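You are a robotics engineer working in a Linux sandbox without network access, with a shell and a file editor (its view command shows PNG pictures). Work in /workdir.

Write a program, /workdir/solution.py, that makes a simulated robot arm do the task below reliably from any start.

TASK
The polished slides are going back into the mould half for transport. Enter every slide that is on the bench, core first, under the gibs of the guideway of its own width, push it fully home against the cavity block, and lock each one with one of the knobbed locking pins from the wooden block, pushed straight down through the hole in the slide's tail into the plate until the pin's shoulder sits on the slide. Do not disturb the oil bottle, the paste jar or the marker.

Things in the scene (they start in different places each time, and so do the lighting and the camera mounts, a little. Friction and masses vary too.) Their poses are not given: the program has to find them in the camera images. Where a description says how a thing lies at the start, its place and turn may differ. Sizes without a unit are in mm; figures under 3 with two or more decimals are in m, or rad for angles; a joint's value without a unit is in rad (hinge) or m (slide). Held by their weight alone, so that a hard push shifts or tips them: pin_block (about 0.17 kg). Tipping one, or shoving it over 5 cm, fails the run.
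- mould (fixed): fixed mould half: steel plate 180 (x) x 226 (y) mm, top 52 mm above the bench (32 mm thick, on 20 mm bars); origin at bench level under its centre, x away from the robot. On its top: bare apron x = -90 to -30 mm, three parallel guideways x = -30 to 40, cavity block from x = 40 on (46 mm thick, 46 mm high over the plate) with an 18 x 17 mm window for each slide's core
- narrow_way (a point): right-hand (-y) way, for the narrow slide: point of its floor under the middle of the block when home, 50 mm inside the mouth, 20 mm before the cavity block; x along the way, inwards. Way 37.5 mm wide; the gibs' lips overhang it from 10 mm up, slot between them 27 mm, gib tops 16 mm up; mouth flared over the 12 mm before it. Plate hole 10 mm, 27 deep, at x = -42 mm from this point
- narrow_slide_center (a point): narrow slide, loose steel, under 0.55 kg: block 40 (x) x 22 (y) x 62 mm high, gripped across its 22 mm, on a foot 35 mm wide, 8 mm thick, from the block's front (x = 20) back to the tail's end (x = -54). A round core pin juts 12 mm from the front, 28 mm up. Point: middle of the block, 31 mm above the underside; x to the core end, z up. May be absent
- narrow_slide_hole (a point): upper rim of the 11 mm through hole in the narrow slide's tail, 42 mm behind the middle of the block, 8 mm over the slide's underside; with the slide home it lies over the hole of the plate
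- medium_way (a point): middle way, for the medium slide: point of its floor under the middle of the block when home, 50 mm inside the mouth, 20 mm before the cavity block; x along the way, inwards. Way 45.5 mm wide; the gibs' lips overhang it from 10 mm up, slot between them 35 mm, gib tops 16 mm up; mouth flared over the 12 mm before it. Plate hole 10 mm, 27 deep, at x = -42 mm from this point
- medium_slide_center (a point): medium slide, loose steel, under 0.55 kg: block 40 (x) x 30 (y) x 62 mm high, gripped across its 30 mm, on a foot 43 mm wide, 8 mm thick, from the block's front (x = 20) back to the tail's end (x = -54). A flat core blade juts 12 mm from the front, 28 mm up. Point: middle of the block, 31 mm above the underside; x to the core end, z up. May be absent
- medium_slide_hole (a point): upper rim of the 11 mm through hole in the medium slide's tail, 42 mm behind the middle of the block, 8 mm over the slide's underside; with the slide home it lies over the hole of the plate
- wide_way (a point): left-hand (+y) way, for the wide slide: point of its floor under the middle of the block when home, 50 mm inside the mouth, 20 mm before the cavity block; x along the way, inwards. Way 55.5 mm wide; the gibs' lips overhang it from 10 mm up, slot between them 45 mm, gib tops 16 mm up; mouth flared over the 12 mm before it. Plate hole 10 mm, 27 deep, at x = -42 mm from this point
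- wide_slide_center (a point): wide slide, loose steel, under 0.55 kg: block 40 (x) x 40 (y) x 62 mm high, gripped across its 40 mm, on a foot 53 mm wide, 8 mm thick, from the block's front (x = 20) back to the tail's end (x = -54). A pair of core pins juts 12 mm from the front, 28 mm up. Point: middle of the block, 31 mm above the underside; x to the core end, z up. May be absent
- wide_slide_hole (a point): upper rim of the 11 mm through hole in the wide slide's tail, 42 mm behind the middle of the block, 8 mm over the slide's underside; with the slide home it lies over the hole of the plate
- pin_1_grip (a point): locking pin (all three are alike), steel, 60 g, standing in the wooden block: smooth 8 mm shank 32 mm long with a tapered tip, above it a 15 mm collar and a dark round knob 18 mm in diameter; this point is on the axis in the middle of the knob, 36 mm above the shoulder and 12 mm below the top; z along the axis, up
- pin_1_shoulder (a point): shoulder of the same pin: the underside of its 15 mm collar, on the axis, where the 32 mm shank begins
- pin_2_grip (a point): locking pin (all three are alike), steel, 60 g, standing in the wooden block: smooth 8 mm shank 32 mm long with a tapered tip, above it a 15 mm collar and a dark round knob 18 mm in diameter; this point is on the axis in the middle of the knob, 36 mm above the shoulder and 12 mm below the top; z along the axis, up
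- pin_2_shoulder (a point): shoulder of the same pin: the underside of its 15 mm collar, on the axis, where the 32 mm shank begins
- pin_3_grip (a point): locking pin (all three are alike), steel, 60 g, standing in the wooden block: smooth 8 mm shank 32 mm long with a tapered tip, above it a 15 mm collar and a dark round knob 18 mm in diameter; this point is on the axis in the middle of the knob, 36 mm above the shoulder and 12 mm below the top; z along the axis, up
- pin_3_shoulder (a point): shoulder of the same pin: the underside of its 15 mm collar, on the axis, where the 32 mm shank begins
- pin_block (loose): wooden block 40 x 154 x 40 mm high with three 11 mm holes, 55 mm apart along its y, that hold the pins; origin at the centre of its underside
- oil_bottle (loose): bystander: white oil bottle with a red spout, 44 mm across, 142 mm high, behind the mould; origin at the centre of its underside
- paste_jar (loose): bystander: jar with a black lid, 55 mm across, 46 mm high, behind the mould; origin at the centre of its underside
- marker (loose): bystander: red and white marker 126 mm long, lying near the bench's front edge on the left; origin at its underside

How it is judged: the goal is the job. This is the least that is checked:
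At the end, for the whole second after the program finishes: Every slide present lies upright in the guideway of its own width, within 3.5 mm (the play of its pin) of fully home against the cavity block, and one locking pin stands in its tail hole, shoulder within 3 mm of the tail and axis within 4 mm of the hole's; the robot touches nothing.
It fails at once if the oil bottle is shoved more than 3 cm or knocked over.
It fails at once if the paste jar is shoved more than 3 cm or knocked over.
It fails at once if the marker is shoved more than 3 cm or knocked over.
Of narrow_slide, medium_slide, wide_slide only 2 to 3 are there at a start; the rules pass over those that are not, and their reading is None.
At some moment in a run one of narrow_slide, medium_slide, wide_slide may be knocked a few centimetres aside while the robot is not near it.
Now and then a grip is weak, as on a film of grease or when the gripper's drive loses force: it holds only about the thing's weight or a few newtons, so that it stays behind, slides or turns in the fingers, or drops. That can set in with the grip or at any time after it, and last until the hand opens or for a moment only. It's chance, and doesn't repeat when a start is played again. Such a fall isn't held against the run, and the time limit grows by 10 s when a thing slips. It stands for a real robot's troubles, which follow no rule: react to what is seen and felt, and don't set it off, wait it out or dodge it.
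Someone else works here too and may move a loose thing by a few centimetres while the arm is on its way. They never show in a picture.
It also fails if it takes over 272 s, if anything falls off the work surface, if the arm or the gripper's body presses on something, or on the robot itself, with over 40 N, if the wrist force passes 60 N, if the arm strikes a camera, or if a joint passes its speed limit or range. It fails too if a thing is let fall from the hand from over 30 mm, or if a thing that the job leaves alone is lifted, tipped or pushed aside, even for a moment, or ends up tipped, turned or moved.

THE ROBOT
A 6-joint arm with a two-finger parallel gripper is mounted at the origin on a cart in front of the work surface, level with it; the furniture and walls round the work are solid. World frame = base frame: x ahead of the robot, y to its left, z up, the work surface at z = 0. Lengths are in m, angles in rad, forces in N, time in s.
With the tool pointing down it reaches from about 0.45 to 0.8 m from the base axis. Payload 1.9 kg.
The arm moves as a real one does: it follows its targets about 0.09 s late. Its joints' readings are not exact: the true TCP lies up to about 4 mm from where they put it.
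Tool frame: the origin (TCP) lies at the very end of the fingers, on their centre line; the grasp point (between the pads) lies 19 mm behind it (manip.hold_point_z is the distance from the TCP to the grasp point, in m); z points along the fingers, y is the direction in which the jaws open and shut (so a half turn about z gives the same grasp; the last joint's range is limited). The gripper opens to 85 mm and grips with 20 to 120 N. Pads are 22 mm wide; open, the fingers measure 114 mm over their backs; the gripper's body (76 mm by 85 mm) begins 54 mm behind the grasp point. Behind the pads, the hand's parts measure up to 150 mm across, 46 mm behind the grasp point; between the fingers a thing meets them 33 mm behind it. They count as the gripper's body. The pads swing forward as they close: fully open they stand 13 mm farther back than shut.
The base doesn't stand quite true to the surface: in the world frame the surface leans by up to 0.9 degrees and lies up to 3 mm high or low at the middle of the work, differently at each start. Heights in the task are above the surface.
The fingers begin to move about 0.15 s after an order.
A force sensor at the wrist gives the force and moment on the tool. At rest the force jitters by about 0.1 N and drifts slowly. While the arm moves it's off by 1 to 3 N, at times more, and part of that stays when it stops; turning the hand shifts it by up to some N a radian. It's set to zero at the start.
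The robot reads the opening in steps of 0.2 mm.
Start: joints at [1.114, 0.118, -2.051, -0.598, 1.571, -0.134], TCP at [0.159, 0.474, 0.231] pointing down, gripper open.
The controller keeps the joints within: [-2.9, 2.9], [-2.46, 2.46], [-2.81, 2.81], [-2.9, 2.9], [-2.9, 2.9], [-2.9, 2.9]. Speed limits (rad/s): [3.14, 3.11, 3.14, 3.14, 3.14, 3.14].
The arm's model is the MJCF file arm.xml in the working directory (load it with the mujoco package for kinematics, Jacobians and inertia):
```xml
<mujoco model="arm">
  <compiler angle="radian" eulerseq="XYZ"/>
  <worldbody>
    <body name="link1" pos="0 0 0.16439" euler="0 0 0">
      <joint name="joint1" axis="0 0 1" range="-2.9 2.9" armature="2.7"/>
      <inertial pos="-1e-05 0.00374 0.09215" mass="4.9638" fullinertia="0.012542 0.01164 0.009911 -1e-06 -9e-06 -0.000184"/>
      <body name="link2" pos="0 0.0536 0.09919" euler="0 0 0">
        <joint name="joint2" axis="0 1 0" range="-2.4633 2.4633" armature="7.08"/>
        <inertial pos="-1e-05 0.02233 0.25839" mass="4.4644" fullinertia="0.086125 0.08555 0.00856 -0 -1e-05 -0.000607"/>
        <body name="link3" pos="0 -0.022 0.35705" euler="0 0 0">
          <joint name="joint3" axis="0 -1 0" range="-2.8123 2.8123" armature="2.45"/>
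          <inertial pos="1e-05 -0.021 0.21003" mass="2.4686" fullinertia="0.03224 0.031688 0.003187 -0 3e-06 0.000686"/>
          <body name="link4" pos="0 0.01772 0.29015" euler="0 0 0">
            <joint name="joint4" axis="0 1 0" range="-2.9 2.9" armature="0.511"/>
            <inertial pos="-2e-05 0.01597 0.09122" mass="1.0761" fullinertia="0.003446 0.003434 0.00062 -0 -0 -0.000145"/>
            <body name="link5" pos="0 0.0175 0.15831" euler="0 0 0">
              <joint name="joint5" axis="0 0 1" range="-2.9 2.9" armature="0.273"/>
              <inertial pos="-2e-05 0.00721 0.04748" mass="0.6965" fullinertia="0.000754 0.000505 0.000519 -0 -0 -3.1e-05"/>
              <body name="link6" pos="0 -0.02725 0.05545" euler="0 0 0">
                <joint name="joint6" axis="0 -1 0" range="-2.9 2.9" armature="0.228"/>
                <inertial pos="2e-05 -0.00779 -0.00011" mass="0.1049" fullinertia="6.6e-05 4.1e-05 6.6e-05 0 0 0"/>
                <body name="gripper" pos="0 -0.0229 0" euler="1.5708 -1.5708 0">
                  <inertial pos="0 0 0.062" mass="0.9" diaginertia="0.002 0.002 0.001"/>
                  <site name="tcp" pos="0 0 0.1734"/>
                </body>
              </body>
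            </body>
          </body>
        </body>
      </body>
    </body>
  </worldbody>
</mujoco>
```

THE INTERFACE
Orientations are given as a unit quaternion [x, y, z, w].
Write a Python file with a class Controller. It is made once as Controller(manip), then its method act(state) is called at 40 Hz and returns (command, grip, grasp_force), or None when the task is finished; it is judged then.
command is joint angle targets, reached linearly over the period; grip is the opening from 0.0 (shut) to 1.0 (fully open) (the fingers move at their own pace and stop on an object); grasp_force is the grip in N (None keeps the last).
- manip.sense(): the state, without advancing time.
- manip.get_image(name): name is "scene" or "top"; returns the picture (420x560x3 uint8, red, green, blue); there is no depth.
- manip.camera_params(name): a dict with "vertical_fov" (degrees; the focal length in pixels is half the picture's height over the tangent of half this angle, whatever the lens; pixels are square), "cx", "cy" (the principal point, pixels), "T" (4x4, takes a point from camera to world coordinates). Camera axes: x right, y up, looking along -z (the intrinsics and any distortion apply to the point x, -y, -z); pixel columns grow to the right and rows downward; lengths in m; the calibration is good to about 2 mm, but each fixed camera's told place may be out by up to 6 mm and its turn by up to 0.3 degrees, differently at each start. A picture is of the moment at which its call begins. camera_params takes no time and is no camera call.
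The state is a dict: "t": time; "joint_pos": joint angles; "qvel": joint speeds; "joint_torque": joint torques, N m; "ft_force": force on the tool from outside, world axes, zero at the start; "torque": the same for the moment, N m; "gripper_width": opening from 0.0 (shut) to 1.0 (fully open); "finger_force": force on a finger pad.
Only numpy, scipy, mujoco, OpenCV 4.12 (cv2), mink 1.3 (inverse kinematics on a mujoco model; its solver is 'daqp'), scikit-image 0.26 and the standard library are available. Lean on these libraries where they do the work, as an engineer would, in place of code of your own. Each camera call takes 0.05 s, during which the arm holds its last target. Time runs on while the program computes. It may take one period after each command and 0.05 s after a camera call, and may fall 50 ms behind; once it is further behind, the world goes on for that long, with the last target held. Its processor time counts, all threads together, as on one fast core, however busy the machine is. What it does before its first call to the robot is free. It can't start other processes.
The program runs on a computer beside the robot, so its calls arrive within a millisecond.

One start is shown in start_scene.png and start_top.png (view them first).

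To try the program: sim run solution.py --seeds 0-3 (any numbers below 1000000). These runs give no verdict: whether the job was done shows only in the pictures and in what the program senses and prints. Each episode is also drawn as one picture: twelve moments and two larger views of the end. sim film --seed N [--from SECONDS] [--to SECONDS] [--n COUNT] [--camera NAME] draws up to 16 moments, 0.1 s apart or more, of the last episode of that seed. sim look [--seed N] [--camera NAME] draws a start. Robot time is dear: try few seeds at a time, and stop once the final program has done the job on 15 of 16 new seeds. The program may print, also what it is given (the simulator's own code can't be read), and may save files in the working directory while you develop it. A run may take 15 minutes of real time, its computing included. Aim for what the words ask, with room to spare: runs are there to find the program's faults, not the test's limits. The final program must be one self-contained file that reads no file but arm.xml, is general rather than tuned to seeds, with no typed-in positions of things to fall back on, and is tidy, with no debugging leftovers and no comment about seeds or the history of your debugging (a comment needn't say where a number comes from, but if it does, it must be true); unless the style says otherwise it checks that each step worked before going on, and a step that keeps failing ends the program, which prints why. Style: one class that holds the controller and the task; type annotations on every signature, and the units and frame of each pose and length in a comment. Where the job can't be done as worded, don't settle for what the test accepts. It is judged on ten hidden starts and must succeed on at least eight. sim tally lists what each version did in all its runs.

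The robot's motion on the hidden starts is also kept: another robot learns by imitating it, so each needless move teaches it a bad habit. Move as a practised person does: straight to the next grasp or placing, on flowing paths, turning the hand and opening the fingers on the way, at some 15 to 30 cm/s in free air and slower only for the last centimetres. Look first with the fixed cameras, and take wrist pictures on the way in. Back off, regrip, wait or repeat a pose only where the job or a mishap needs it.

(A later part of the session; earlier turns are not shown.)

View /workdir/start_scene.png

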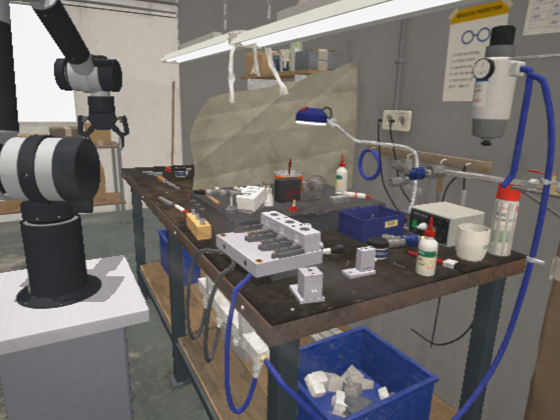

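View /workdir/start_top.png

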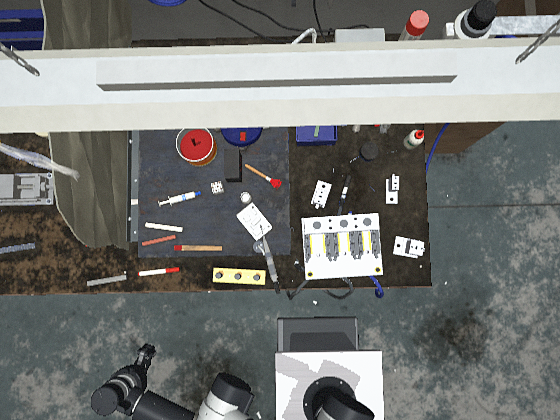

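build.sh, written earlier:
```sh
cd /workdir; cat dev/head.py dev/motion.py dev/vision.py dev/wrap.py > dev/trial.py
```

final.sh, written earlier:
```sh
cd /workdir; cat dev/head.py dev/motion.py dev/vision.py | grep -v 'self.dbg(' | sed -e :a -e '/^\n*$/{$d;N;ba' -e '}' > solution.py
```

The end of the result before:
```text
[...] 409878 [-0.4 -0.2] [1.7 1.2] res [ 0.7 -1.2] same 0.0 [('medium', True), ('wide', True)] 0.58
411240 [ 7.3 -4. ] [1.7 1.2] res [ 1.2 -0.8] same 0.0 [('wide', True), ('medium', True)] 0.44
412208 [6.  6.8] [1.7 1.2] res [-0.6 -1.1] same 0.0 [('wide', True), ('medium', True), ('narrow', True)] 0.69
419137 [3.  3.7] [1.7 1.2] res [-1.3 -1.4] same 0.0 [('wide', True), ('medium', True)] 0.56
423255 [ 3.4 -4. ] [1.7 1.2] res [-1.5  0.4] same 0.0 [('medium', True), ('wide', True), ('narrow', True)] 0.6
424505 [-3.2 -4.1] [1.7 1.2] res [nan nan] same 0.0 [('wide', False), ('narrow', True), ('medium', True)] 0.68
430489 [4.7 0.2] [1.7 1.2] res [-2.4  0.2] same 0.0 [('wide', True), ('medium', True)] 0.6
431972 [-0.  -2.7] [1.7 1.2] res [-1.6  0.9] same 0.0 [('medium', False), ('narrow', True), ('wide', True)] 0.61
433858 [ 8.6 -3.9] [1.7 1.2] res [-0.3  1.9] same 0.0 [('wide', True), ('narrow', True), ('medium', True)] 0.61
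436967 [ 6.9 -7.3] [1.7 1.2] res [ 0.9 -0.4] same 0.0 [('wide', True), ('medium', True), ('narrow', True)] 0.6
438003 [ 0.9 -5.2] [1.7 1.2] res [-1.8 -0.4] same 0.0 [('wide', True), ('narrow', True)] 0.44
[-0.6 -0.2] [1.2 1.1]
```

```bash
cd /tmp; cat > e9.py <<'E'
from ed import F
h=F('head.py'); m=F('motion.py'); v=F('vision.py')
h.r("0.1535, 0.158       #","0.153, 0.158        #")
m.r("Level vectors (m) from the air pipe's end to the hand's axis at each of the hand poses.","Level vectors (m) from the air pipe's end to the hand's axis in each hand pose.")
v.r('''        ticks = np.arange(-0.024''','''        right = left * (1, -1, 1)
        ticks = np.arange(-0.024''')
v.r("(left * (1, -1, 1), (0, -1, 0))","(right, (0, -1, 0))")
v.r('''            found = ticks[np.gradient(cv2.GaussianBlur(strip, (0, 0), 3, sigmaY=1), axis=1).argmin(1)]
''','''            slope = np.gradient(cv2.GaussianBlur(strip, (0, 0), 3, sigmaY=1), axis=1)
            found = ticks[slope.argmin(axis=1)]
''')
v.r("            self.dbg('cart', np.median(found) * 1e3, np.mean(abs(found - np.median(found)) < 0.002))\n","")
v.r('"""Find the mould, the pin block and the slides."""','"""Find the mould, the pin block, the bystanders and the slides."""')
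h.w(); m.w(); v.w()
E
python e9.py; cd /workdir; sh dev/final.sh; sh dev/build.sh; awk 'length>100' solution.py; sim run dev/trial.py --seeds 102-103
```

```text
seed 102: ran (67.36 s, 0.63 s of it while the program computed)
  peaks (forces smoothed over 0.04 s; joint_speed as a share of its limit): {'wrist_N': 29.07, 'joint_speed': 0.58}; upsets: ['narrow_slide was moved 26 mm at 2.8 s', 'medium_slide knocked at 10.5 s']
  printed:
    log 424505
       [0.0] [('wide', 339, 0.89), ('medium', 271, 0.79), ('narrow', 216, 0.88), ('medium', 82, 0.74)]
       [3.3] look narrow 167 79 23
       [3.6] follow narrow [ -24.046    5.596    0.    -618.224] 0.336 0.075
       [4.8] again [(array([0.629, 0.008, 0.   , 3.975]), 234.4005126953125, 0.8621979334587535)]
       [11.5] landed -2.254 8.124
       [13.7] home narrow [-8.303 -4.333 44.142] 1.837 3.373 [1.671 0.686 0.    0.   ] [-4.368 -4.159  5.154  2.648]
       [13.7] look medium 447 212 127
       [13.7] follow medium [ 30.337  28.227   0.    319.129] 0.769 1.0
       [13.9] shift medium 0.03 0.06 [-0.033 -0.009  0.     0.   ]
       [24.1] landed 0.723 7.552
       [26.0] home medium [-8.667 -4.613 46.615] 1.455 1.732 [0.13  0.441 0.    0.   ] [-4.372 -4.294  4.012  4.19 ]
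       [26.3] shift wide 0.04 0.07 [0.  0.  0.  0.2]
       [36.7] landed 1.454 6.317
       [39.0] home wide [-5.579 -4.537 47.829] -1.504 1.974 [ 0.999 -0.054  0.     0.   ] [-4.073 -4.338  3.32   6.902]
       [46.9] pin wide [0. 0.] -1.525 4.938 False
       [50.5] weak 13.659 [-0.    -0.     0.002  0.     0.   ]
    50.5 s: the grip is weak, taking it afresh
       [56.7] pin medium [-0.174  0.   ] -0.411 5.091 False
       [64.7] pin narrow [-0.174  0.   ] -0.453 4.708 False
    done: wide, medium, narrow home and locked
seed 103: ran (46.16 s, 0.38 s of it while the program computed)
  peaks (forces smoothed over 0.04 s; joint_speed as a share of its limit): {'wrist_N': 29.89, 'joint_speed': 0.47}; upsets: ['narrow_slide was moved 18 mm at 3.8 s', 'medium_slide knocked at 24.7 s']
  printed:
    log 394937
       [0.0] [('medium', 277, 0.85), ('narrow', 220, 0.85)]
       [5.8] weak 0.0 [-0.002  0.     0.068 -0.     0.   ]
    5.8 s, entering the medium slide: it slipped out of the fingers
       [7.2] again [(array([0.707, 0.026, 0.   , 4.727]), 285.6065216064453, 0.8134160653970979)]
       [13.0] landed -3.968 8.382
       [15.4] home medium [ -3.67  -13.605  43.172] -0.796 2.712 [0.98  1.102 0.    0.   ] [  0.572 -12.571   8.813   4.328]
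       [15.5] look narrow 384 95 100
       [15.5] follow narrow [ -0.102 -17.903   0.     -1.803] 0.859 1.0
       [20.9] landed -1.168 6.058
       [23.2] home narrow [ -2.179 -12.83   44.954] -1.595 1.921 [ 0.485 -0.758  0.     0.   ] [  0.89  -12.751  11.034   2.073]
       [32.7] pin medium [0. 0.] -0.634 7.964 False
       [36.8] weak 10.552 [-0.     0.     0.001  0.    -0.001]
    36.8 s: the grip is weak, taking it afresh
       [43.5] pin narrow [ 0.    -0.181] 0.673 5.426 False
    done: medium, narrow home and locked
seed 102 drawn, picture: /workdir/pics/film_48_102.png
seed 103 drawn, picture: /workdir/pics/film_48_103.png
2 run
```

```bash
cd /workdir; python dev/show.py 394937 5.0 6.0 2; sim tally | tail -4
```

View /workdir/pics/film_48_103.png

```text
5.01 enter/grasp  709.2   23.2   45.2 -1.58 |  0.3  0.0  0.8 |  -0.6  -0.1  -0.3 |  0.00  0.00 -0.01 | w 59.9 ff 0.0
5.06 enter/grasp  709.2   23.2   45.2 -1.58 |  0.3  0.0  0.8 |  -0.6  -0.2  -0.5 | -0.00  0.01 -0.01 | w 54.2 ff 0.0
5.11 enter/grasp  709.2   23.2   45.2 -1.58 |  0.3  0.0  0.8 |  -0.7  -0.4  -0.7 | -0.01  0.01 -0.00 | w 46.9 ff 0.0
5.16 enter/grasp  709.2   23.2   45.2 -1.58 |  0.3  0.0  0.8 |  -0.6  -0.2  -0.7 | -0.02  0.01  0.00 | w 39.5 ff 0.0
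5.21 enter/grasp  709.3   23.2   45.4 -1.58 |  0.2  0.0  0.6 |  -1.5  -0.7   0.3 | -0.04  0.08 -0.00 | w 31.8 ff 0.0
5.26 enter/grasp  709.5   23.2   45.5 -1.58 |  0.0  0.0  0.5 |  -3.9  -0.2   9.3 |  0.04  0.50 -0.01 | w 29.8 ff 24.5
5.31 er/set_on_apron/lift/run  709.5   23.2   45.5 -1.58 |  0.0  0.0  1.2 |  -1.1  -0.3   3.4 | -0.01  0.02  0.00 | w 29.8 ff 23.5
5.36 er/set_on_apron/lift/run  709.5   23.2   45.5 -1.58 |  0.0  0.0  3.0 |  -0.9  -0.1   2.0 |  0.01  0.01  0.01 | w 29.8 ff 23.3
5.41 er/set_on_apron/lift/run  709.5   23.2   45.6 -1.58 |  0.0  0.0  7.4 |  -0.4  -0.0  -2.5 | -0.00 -0.03 -0.02 | w 29.8 ff 22.8
5.46 er/set_on_apron/lift/run  709.2   23.2   46.4 -1.58 |  0.3  0.0 13.2 |  -0.2   0.1  -3.6 | -0.01 -0.00 -0.00 | w 29.8 ff 22.6
5.51 er/set_on_apron/lift/run  708.5   23.3   48.9 -1.58 |  1.0 -0.0 19.4 |  -0.6  -0.5  -4.4 | -0.01  0.01 -0.00 | w 29.8 ff 22.6
5.56 enter/set_on_apron/run  708.1   23.3   54.6 -1.58 |  1.4 -0.0 24.8 |  -0.2  -0.0  -4.7 |  0.01  0.03 -0.02 | w 29.8 ff 22.6
5.61 enter/set_on_apron/run  708.1   23.3   63.4 -1.58 |  1.4 -0.0 29.2 |  -0.8   0.2  -3.9 |  0.00 -0.02  0.00 | w 29.8 ff 22.6
5.66 enter/set_on_apron/run  707.8   23.3   74.2 -1.58 |  1.7 -0.1 32.0 |  -2.1  -0.2   0.1 |  0.00  0.66  0.23 | w 29.6 ff 26.6
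5.71 enter/set_on_apron/run  707.0   23.3   86.3 -1.58 |  2.5 -0.1 32.0 |  -1.0   1.4  -1.9 |  0.01  0.04 -0.02 | w 29.6 ff 21.8
5.76 enter/set_on_apron/run  707.0   23.4   99.9 -1.58 |  2.5 -0.2 29.0 |  -1.3   0.9  -1.5 | -0.00  0.04 -0.00 | w 29.4 ff 21.9
5.81 enter/set_on_apron/run  707.5   23.3  113.5 -1.58 |  0.4 -1.5 24.5 |  -0.5  -0.7  -0.4 | -0.01  0.03 -0.00 | w 27.5 ff 0.0
5.86 put_back  708.1   23.3  126.0 -1.58 | -0.2 -1.5 12.0 |  -0.6   0.5   0.8 | -0.01  0.00  0.00 | w 19.5 ff 0.0
5.91 put_back  708.3   23.2  135.8 -1.58 | -0.3 -1.4  2.2 |  -0.8  -0.1   1.9 | -0.02  0.03  0.00 | w 11.5 ff 0.0
5.96 /find_again/make_way/run  708.5   23.0  140.5 -1.57 | -0.6 -1.2 -1.0 |  -0.6   0.3   2.3 |  0.01  0.02 -0.02 | w 3.5 ff 0.0
version 10, solution.py: 4 runs, on seeds 100-103; peak wrist force 46 N, highest fall 0 mm, largest shift of a thing to be left alone 8 mm
version 11, dev/trial.py: 2 runs, on seeds 102-103; peak wrist force 47 N, highest fall 0 mm, largest shift of a thing to be left alone 8 mm
version 12, dev/trial.py: 2 runs, on seeds 102-103; peak wrist force 30 N, highest fall 14 mm, largest shift of a thing to be left alone 8 mm
The program as it stands hasn't run.
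```

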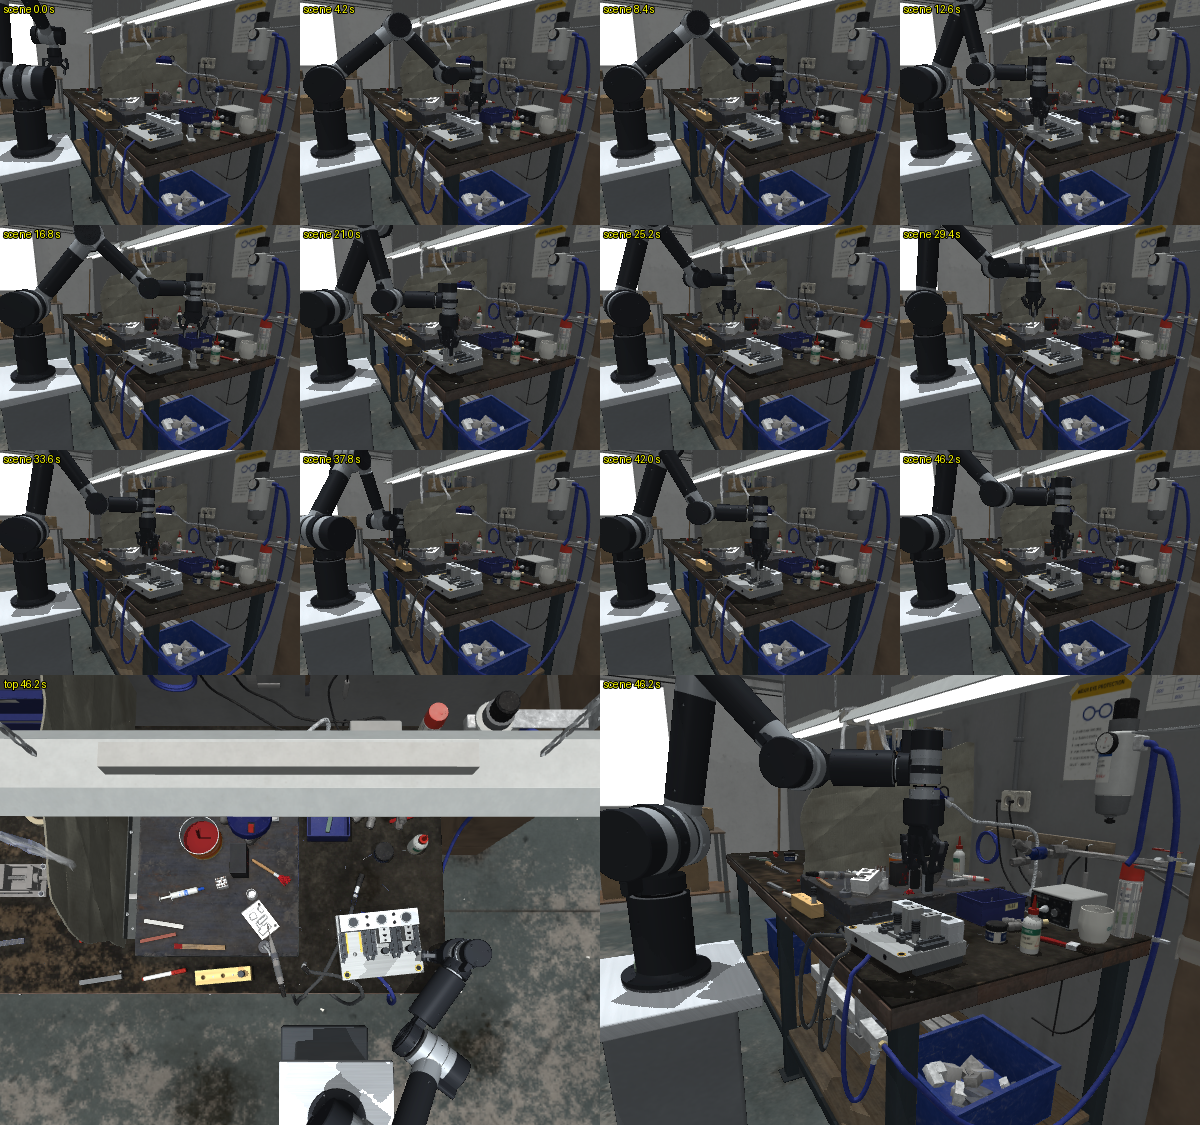

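```bash
cd /tmp; cat > e10.py <<'E'
from ed import F
m=F('motion.py')
m.r('''            if short > SHANK - TAIL_TOP / 2 - margin or self.slipped:
                aside = seat[:3] + 1e-3 * axes @ (*shift, 0)
            else:
                aside = self.hand[:3] + 0.002 * axes[:, 0]
''','''            if short > SHANK - TAIL_TOP / 2 - margin or self.slipped:       # on the slide's tail
                aside = seat[:3] + 1e-3 * axes @ (*shift, 0)
            else:       # through the tail and on the plate, unless it hangs low in the fingers
                aside = self.hand[:3] + 0.002 * axes[:, 0]
                self.slipped = short < 0.018
''')
m.w()
E
python e10.py; cd /workdir; sh dev/final.sh; sh dev/build.sh; sim run solution.py --seeds 200-203; sim tally | tail -2
```

```text
seed 200: ran (62.63 s, 0.65 s of it while the program computed)
  peaks (forces smoothed over 0.04 s; joint_speed as a share of its limit): {'wrist_N': 28.8, 'joint_speed': 0.6}
  printed:
    54.1 s: the grip is weak, taking it afresh
    done: wide, medium, narrow home and locked
seed 201: ran (56.94 s, 0.54 s of it while the program computed)
  peaks (forces smoothed over 0.04 s; joint_speed as a share of its limit): {'wrist_N': 34.74, 'joint_speed': 0.63}; upsets: ['medium_slide knocked at 12.1 s']
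  printed:
    done: wide, medium, narrow home and locked
seed 202: ran (38.48 s, 0.41 s of it while the program computed)
  peaks (forces smoothed over 0.04 s; joint_speed as a share of its limit): {'wrist_N': 31.27, 'joint_speed': 0.62}; upsets: ['narrow_slide knocked at 32.6 s']
  printed:
    done: medium, narrow home and locked
seed 203: ran (49.28 s, 0.62 s of it while the program computed)
  peaks (forces smoothed over 0.04 s; joint_speed as a share of its limit): {'wrist_N': 28.42, 'joint_speed': 0.52}; upsets: ['medium_slide was moved 23 mm at 2.8 s', 'wide_slide knocked at 23.7 s']
  printed:
    the wide slide is not home
    25.2 s, locking the wide slide: a slide has been shifted
    done: wide, medium home and locked
seed 200 drawn, picture: /workdir/pics/film_52_200.png
seed 201 drawn, picture: /workdir/pics/film_52_201.png
seed 202 drawn, picture: /workdir/pics/film_52_202.png
seed 203 drawn, picture: /workdir/pics/film_52_203.png
4 run
version 12, dev/trial.py: 2 runs, on seeds 102-103; peak wrist force 30 N, highest fall 14 mm, largest shift of a thing to be left alone 8 mm
version 13, solution.py as it stands: 4 runs, on seeds 200-203; peak wrist force 35 N, highest fall 0 mm, largest shift of a thing to be left alone 2 mm
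```

```bash
cd /workdir; cat > dev/ends.py <<'E'
import sys,glob,cv2,numpy as np,os
o=[]
for s in sys.argv[1:]:
    f=max(glob.glob('/workdir/pics/film_*_%s.png'%s),key=os.path.getmtime); im=cv2.imread(f)
    a=cv2.resize(im[860:1010,150:470],None,fx=2.6,fy=2.6,interpolation=cv2.INTER_CUBIC)
    b=cv2.resize(im[870:990,800:1080],None,fx=3.25,fy=3.25,interpolation=cv2.INTER_CUBIC)
    r=np.hstack([a,(255*(b/255.)**.75).astype(np.uint8)]); cv2.putText(r,s,(5,25),0,.9,(0,255,255),2); o.append(r)
cv2.imwrite('/workdir/pics/ends.png',np.vstack(o))
E
python dev/ends.py 200 201 202 203
```

View /workdir/pics/ends.png

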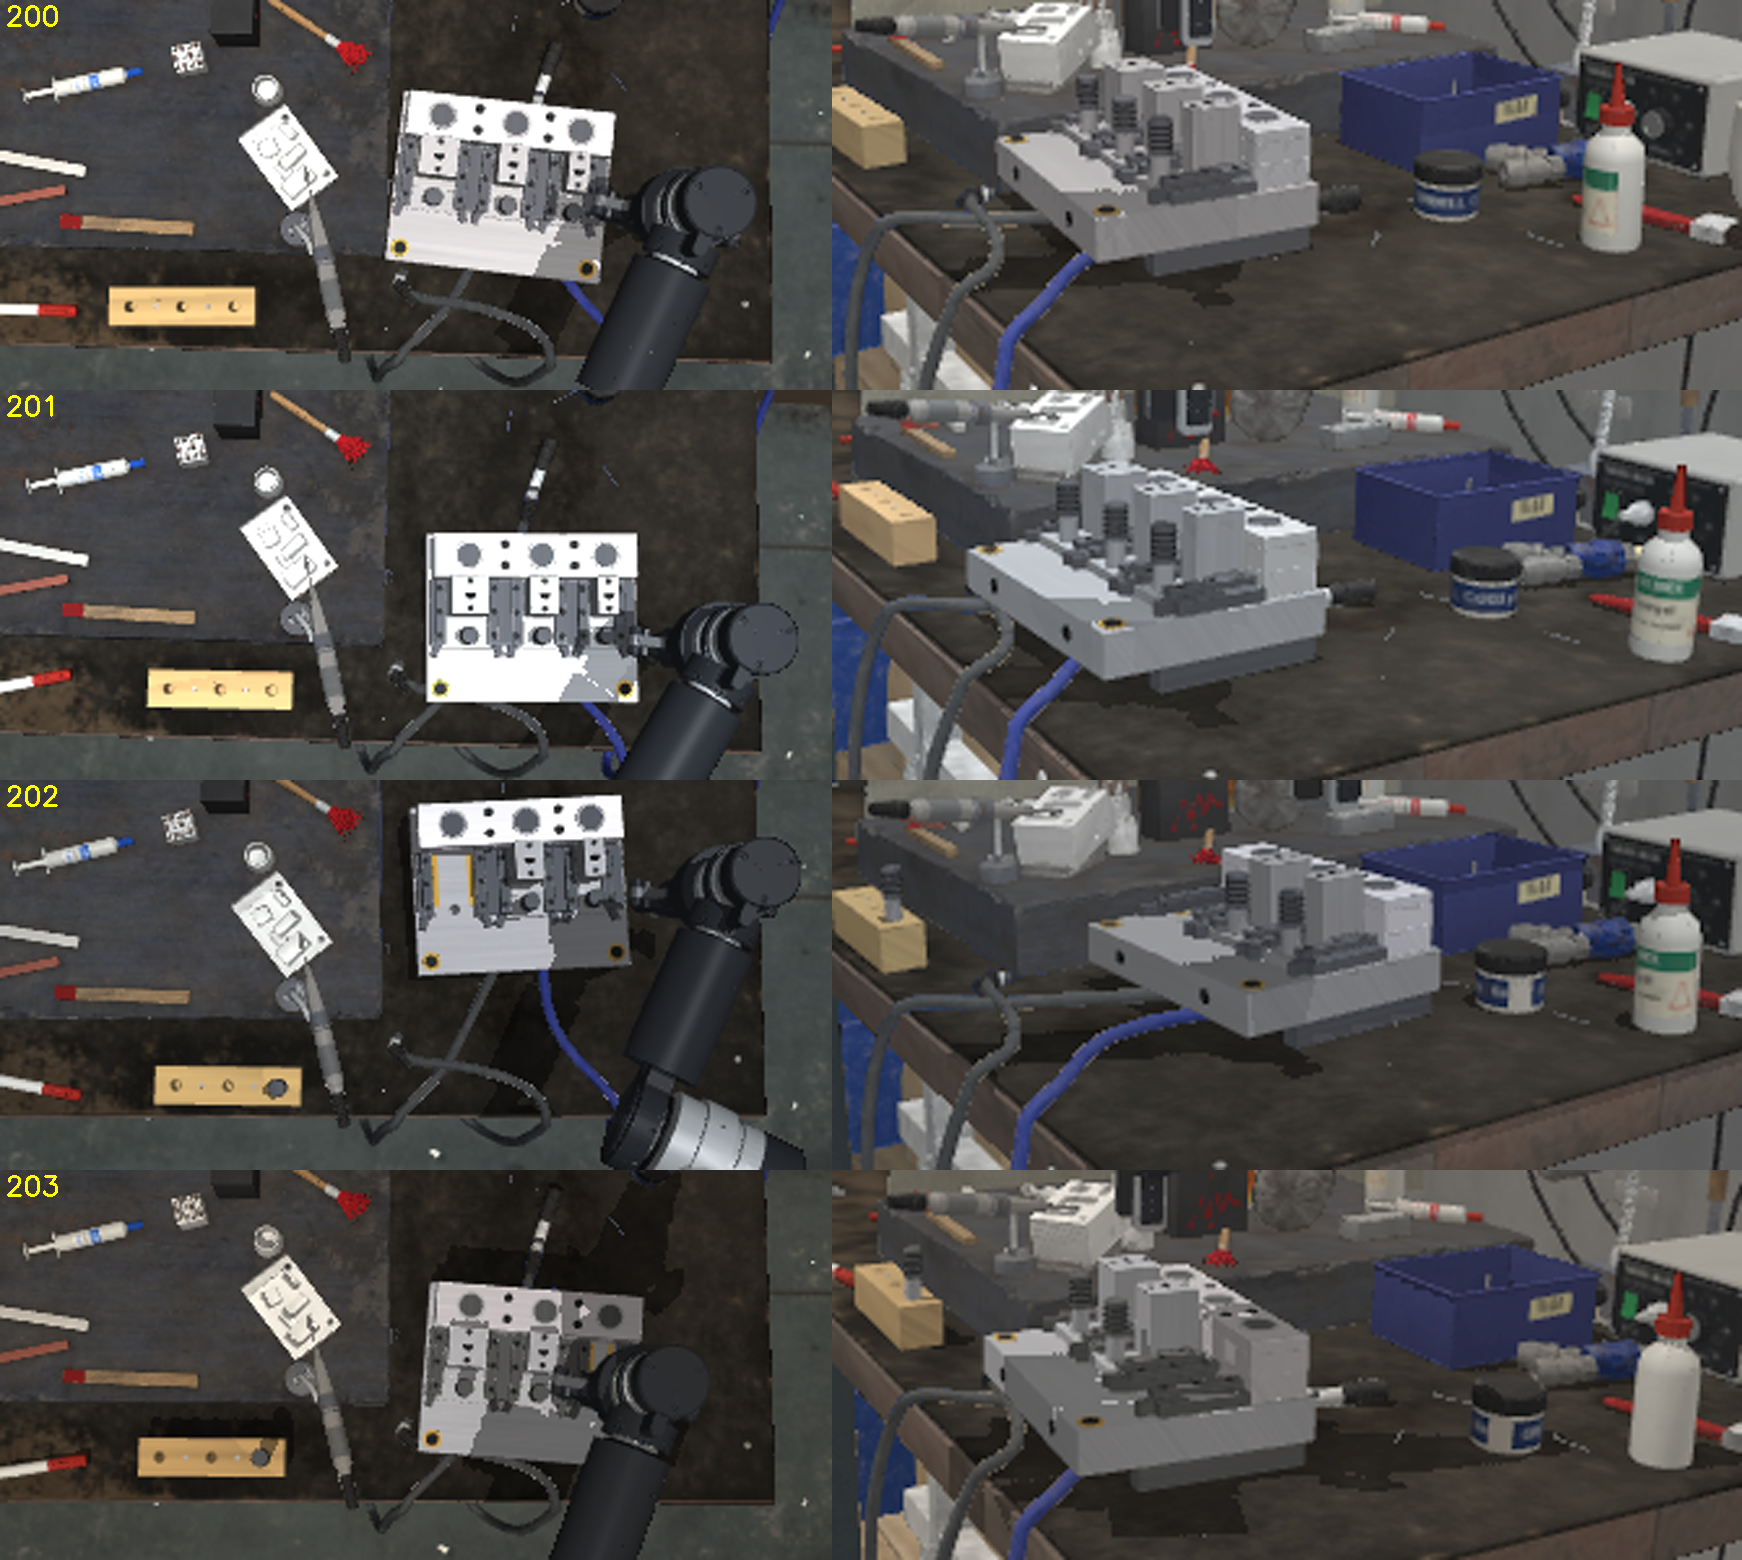

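```bash
cd /workdir; sed -n 1,112p solution.py; sed -n '/def _find_cart/,/def _has_moved/p' solution.py; grep -n -i 'dbg\|seed\|debug' solution.py
```

```text
"""Put the slides back into the mould half and lock each one with a pin.

Things are found by drawing their shapes over the top camera's picture.  The slides are set
on the apron and pushed home by feel; then the pins are fetched and pushed in.

Units: m, rad, N and s, except the outlines of the shapes, which are drawn in mm.
Frames: "seen" is the world frame as the top camera tells it, with the bench at z = 0; "arm" is
the world frame as the joint readings tell it.  They differ by some mm, which are learnt from
where the robot's cart is seen and then from the contacts.
A thing's pose is [x, y, z, yaw] of its origin, on its underside, in the seen frame.
A hand pose is [x, y, z, yaw, lean] of the grasp point in the arm frame: fingers down, jaws
across the yaw direction, the wrist leaning towards that direction by lean.
"""
from collections import Counter, deque
from collections.abc import Generator, Iterable, Sequence
from typing import Any

import cv2
import mujoco
import numpy as np
from scipy.spatial.transform import Rotation

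Array = np.ndarray
Command = tuple[Array, float, float]        # joint targets (rad), opening (0..1), grip (N)
Steps = Generator[Command, None, Any]       # a piece of the task, one command per period
Part = tuple[int, list[Array]]              # a tone and its quadrilaterals (mm, own frame)
Shape = tuple[Array, Array, Array]          # quads (m, own frame), part-by-quad table, tones
Solid = tuple[Array, Sequence[float], float, float]     # pose; x0, x1, y0, y1; rounding; top (m)
View = tuple[Array, Array, Array]           # picture, background, usable pixels

DT = 0.025                                  # s, control period
TRIES = 5                                   # for each slide and each pin
PICTURE = (420, 560)                        # rows, columns
BLUR = 1.7                                  # pixels, width of an edge in the pictures
BRIGHT, SHADED, DARK = range(3)             # tones of a shape's faces

# Slides (slide frame), m.
WIDTH = {"narrow": 0.022, "medium": 0.030, "wide": 0.040}       # of the block
SLIDE_TOP, TAIL_TOP, HOLE_X = 0.062, 0.008, -0.042
SLIDE_LENGTH = 0.040                                            # of the block
SLIDE_GRIP = np.array([-0.003, 0.0, 0.046])                     # place of the grasp point
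CROSS_GRIP = np.array([0.0, 0.0, 0.060])                        # the same, end to end over the core
# Mould (mould frame), m.
WAY_Y = {"narrow": -0.0735, "medium": -0.0060, "wide": 0.0705}  # measured in top pictures
PLATE_TOP, GIB_TOP, CAVITY_TOP = 0.052, 0.068, 0.098
ENTRY_X, MOUTH_X, HOME_X = -0.068, -0.050, 0.020                # of the middle of a slide's block
# Pins and their block (block frame), m.
PIN_Y = (0.0, 0.055, -0.055)                # in order of use: the one nearest the clutter last
BLOCK_TOP, SHANK, KNOB, PIN_TOP = 0.040, 0.032, 0.018, 0.048
PIN_GRIP = 0.042                            # grasp point over the pin's shoulder
# Furniture (world frame), m.  The tray and tools on the left of the bench are passed over; an air
# pipe ends over the back of the bench, at the height of the hand's body.
CLUTTER_Y, CLUTTER_TOP = 0.16, 0.135
PIPE_END, PIPE_RADIUS = np.array([0.775, -0.155, 0.23]), 0.025  # measured in the pictures
CART_FRONT, CART_SIDE = 0.153, 0.158        # edges of the cart's top plate, measured likewise
# Robot.
STROKE, FINGER_TIP = 0.085, 0.019           # m: full opening; finger ends below the grasp point
SENSOR = 0.18                               # m, of the force sensor over the grasp point
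# The hand's outline, m: half thickness, reach outside the pad's face, height over the grasp point.
FINGER = ((0.011, 0.015, -FINGER_TIP), (0.014, 0.024, 0.022), (0.014, 0.033, 0.030))
BODY = (0.038, 0.043, 0.054)                # its half thickness, half width and lower end
GRIP = 22.0                                 # N, light: things slip before the wrist is overloaded
WRIST_LIMIT, ELBOW_LIMIT = 2.87, 2.56       # rad, used range of joints 6 and 3
SPEED, ACCEL, TURN_SPEED = 0.30, 0.9, 1.9   # m/s, m/s^2, rad/s in free air
GENTLE, CREEP = 0.055, 0.010                # m/s: close to things; into a contact
UP = np.array([0.0, 0.0, 1.0, 0.0, 0.0])    # in a hand pose


class Controller:
    """Sees, plans and moves; the task is a generator that yields one command per period."""

    def __init__(self, manip: Any) -> None:
        self.manip = manip
        self.model = mujoco.MjModel.from_xml_path("arm.xml")
        self.data = mujoco.MjData(self.model)
        self.shapes = {name: self._slide_shape(name, False) for name in WIDTH}
        self.shapes |= {f"{name} in way": self._slide_shape(name, True) for name in WIDTH}
        self.shapes["mould"] = self._mould_shape()
        self.shapes["pin"] = self._shape(self._pin_parts(0, 0))
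        told = manip.camera_params("top")
        self.camera = np.array(told["T"])                   # camera frame to seen frame
        self.focal = PICTURE[0] / 2 / np.tan(np.radians(told["vertical_fov"]) / 2)      # pixels
        self.centre = np.array([told["cx"], told["cy"]])    # pixels

        self.state = manip.sense()
        self.joints = np.array(self.state["joint_pos"])     # rad, last command
        self.hand = self._hand_pose(self.joints)            # measured hand pose
        self.target = self.hand.copy()                      # commanded hand pose
        self.speed = 0.0                                    # m/s, of the target
        self.opening = STROKE                               # m, as commanded
        self.wrenches: deque[Array] = deque(maxlen=4)       # N and N m, world axes
        self.tare = np.zeros(6)                             # the same, with nothing touched
        self.held = 0.0                                     # m, width of the thing in the hand
        self.taken_at = self.hand                           # hand pose where it was taken
        self.slipped = False                                # whether it has moved in the fingers

        self.poses: dict[str, Array] = {}                   # of "mould", "block" and the slides
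        self.pictures: dict[str, tuple[Array, Array]] = {}  # what gave a pose; its usable pixels
        self.background = np.zeros(PICTURE, np.float32)     # top picture without the slides
        self.fixtures: list[Solid] = []                     # mould, bystanders, things bumped into
        self.unsure: set[str] = set()                       # things that need finding again
        self.loose: list[str] = []                          # slides that are not home
        self.homed: dict[str, float] = {}                   # the others: felt y of the way, m
        self.locked: dict[str, Array] = {}                  # top picture before the pin went in
        self.pins = list(PIN_Y)                             # pins still in the block
        # Arm frame against seen frame: shift in x and y (m), slope of the bench along x and y.
        self.offset = np.zeros(4)
        self.spread = np.diag([0.0045, 0.004, 0.008, 0.008]) ** 2      # its covariance
        self.pin_shift = np.zeros(2)                        # m, where a pin went in less its aim
        self.script = self._task()

    def act(self, state: dict[str, Any]) -> Command | None:
    def _find_cart(self, image: Array) -> None:
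        """The cart's bright plate stands true to the arm: its edges tell the camera's error."""
        front = np.linspace((CART_FRONT, -0.13, 0), (CART_FRONT, 0.13, 0), 40)
        left = np.linspace((0.06, CART_SIDE, 0), (0.135, CART_SIDE, 0), 20)
        right = left * (1, -1, 1)
        ticks = np.arange(-0.024, 0.0241, 0.0005)       # m, outwards over an edge
        for edge, outwards in ((front, (1, 0, 0)), (left, (0, 1, 0)), (right, (0, -1, 0))):
            pixels = self._project(edge[:, None] + np.outer(ticks, outwards))
            strip = cv2.remap(image, np.float32(pixels), None, cv2.INTER_CUBIC)
            slope = np.gradient(cv2.GaussianBlur(strip, (0, 0), 3, sigmaY=1), axis=1)
            found = ticks[slope.argmin(axis=1)]
            if np.mean(abs(found - np.median(found)) < 0.002) > 0.6:
                self._learn(np.r_[outwards, 0], -np.median(found), 0.0018)

    def _uncovered(self, joints: Array) -> Array:
        """Mask of the top picture's pixels that the robot leaves free at the joint angles (rad)."""
        self.data.qpos[:] = joints
        mujoco.mj_kinematics(self.model, self.data)
        link, tcp = self.data.xpos, self.data.site_xpos[0]
        _, across, down = self.data.site_xmat[0].reshape(3, 3).T
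        sideways = self.data.xaxis[3]
        rods = [(link[2], link[3], 0.07), (link[4], link[5], 0.035),     # ends and radius, m
                (link[3] - 0.05 * sideways, link[4] - 0.05 * sideways, 0.045),
                (link[4] - 0.08 * sideways, link[4], 0.052),
                (tcp - 0.25 * down, tcp - 0.09 * down, 0.037)]
        half = self.state["gripper_width"] * STROKE / 2
        for side in (across, -across):
            knuckle = tcp - 0.07 * down + (0.035 + half / 2) * side
            rods += [(tcp - 0.10 * down, knuckle, 0.017),
                     (knuckle, tcp - 0.005 * down + (half + 0.008) * side, 0.012)]
        mask = np.ones(PICTURE, np.uint8)
        for a, b, radius in rods:
            ends = self._project(np.array([a, b])).round().astype(int)
            distance = self.camera[2, 3] - max(a[2], b[2])
            cv2.line(mask, *ends, 0, round(2 * radius * self.focal / distance + 4))
        return mask > 0

    def _view(self, name: str, picture: Array, usable: Array) -> View:
        """A top picture and its usable pixels, made ready for finding the named loose thing."""
        if name == "block":
            wood = self._wood(picture)
            return wood, np.minimum(wood, 0.2), usable
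        for other in WIDTH:
            if other != name and other in self.poses and other not in self.unsure:
                usable = usable & ~self._silhouette(self.shapes[other], self.poses[other], 1)
        return self._steel(picture), self.background, usable

    def _match(self, view: View, shape: Shape, near: Array, radius: float,
               yaws: Iterable[float]) -> tuple[Array, float, float]:
        """Search within radius (m) of the pose near, then refine; returns as _fit does."""
        return self._fit(view, shape, self._search(view, shape, near, radius, yaws), 7)

    def _survey(self) -> None:
        """Find the mould, the pin block, the bystanders and the slides."""
        picture = self.manip.get_image("top")
        reach = self._sector((0.30, 0.83), (-0.75, 0.9), 0.0)
        image, everywhere = self._steel(picture), np.ones(PICTURE, bool)
        dark = np.minimum(image, 0.25)
        wood = self._view("block", picture, everywhere)
        for name, view, shape, areas in (
                ("mould", (image, dark, everywhere), self.shapes["mould"], (1500, 9000)),
                ("block", wood, self._loose_shape("block"), (350, 1100))):
            for near in self._blobs((view[0] > 0.5) & reach, *areas, PLATE_TOP):
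                pose, _, share = self._match(view, shape, near, 0.045, np.arange(-0.4, 0.41, 0.08))
                if share > 0.5:
                    self.poses[name] = pose
                    break
            else:
                raise RuntimeError(f"the {name} is not to be seen")
        for bounds, top in (((-0.09, 0.09, -0.113, 0.113), PLATE_TOP),
                            ((-0.043, 0.04, -0.11, 0.11), GIB_TOP),
                            ((0.04, 0.086, -0.108, 0.108), CAVITY_TOP)):
            self.fixtures.append((self.poses["mould"], bounds, 0.0, top))
        self._find_bystanders(picture)
        self._find_cart(image)

        bench = reach & ~self._silhouette(self.shapes["mould"], self.poses["mould"], 1)
        fits = []
        for near in self._blobs((image > 0.5) & bench, 100, 1100, SLIDE_TOP / 2):
            if near[1] < CLUTTER_Y:
                rivals = [self._match((image, dark, bench), self.shapes[name], near, 0.024,
                                      np.arange(0, 2 * np.pi, np.pi / 10)) for name in WIDTH]
                best = int(np.argmax([evidence for _, evidence, _ in rivals]))
                fits.append((*rivals[best], list(WIDTH)[best]))
        self.background = image.copy()
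        for k in np.argsort([-share for _, _, share, _ in fits]):
            pose, evidence, share, name = fits[k]
            if evidence > 90 and share > 0.4 and name not in self.loose:
                self.poses[name] = pose
                self.loose.append(name)
                covered = self._silhouette(self.shapes[name], pose, 2) & bench
                ring = self._silhouette(self.shapes[name], pose, 6) & bench & ~covered
                self.background[covered] = np.median(image[ring])
        if len(self.loose) < 2:
            raise RuntimeError(f"only {len(self.loose)} of the slides can be seen")
        self.pictures = dict.fromkeys([*self.loose, "block"], (picture, everywhere))

    def _has_moved(self, name: str, picture: Array) -> bool:
```

```bash
cd /workdir; cat > dev/t5.py <<'E'
import sys,os; sys.path.insert(0,'dev')
from common import *
src=open('dev/head.py').read()+open('dev/motion.py').read()+open('dev/vision.py').read(); exec(src)
out=[]
Controller.dbg=lambda s,*a: isinstance(a[0],list) and out.extend(a[0])
S=[(d['cams'][0]['top'],d['pic'][0][2],d['log'][0]) for d in map(readlog,[os.path.basename(f)[:-4] for f in glob.glob('logs/*.pkl')]) if d['pic']]
S+=[(d['top_p'],d['top'][0],d['state']) for d in load()]
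for p,im,st in S:
    class M:
        hold_point_z=.019
        def sense(_): return st
        def camera_params(_,n): return p
        def get_image(_,n): return im
    Controller(M())._survey()
print(len(S),sorted(out,key=lambda f:f[1])[:22])
E
OMP_NUM_THREADS=1 python dev/t5.py
```

```text
36 [('narrow', -9, -0.08), ('narrow', 17, 0.11), ('narrow', 22, 0.15), ('medium', 29, 0.22), ('medium', 30, 0.23), ('narrow', 51, 0.18), ('narrow', 52, 0.18), ('narrow', 57, 0.18), ('narrow', 57, 0.18), ('narrow', 60, 0.22), ('narrow', 62, 0.16), ('narrow', 72, 0.22), ('narrow', 73, 0.22), ('medium', 82, 0.74), ('medium', 120, 0.37), ('narrow', 141, 0.53), ('narrow', 141, 0.53), ('narrow', 170, 0.72), ('narrow', 170, 0.72), ('narrow', 171, 0.78), ('narrow', 176, 0.72), ('narrow', 176, 0.72)]
```

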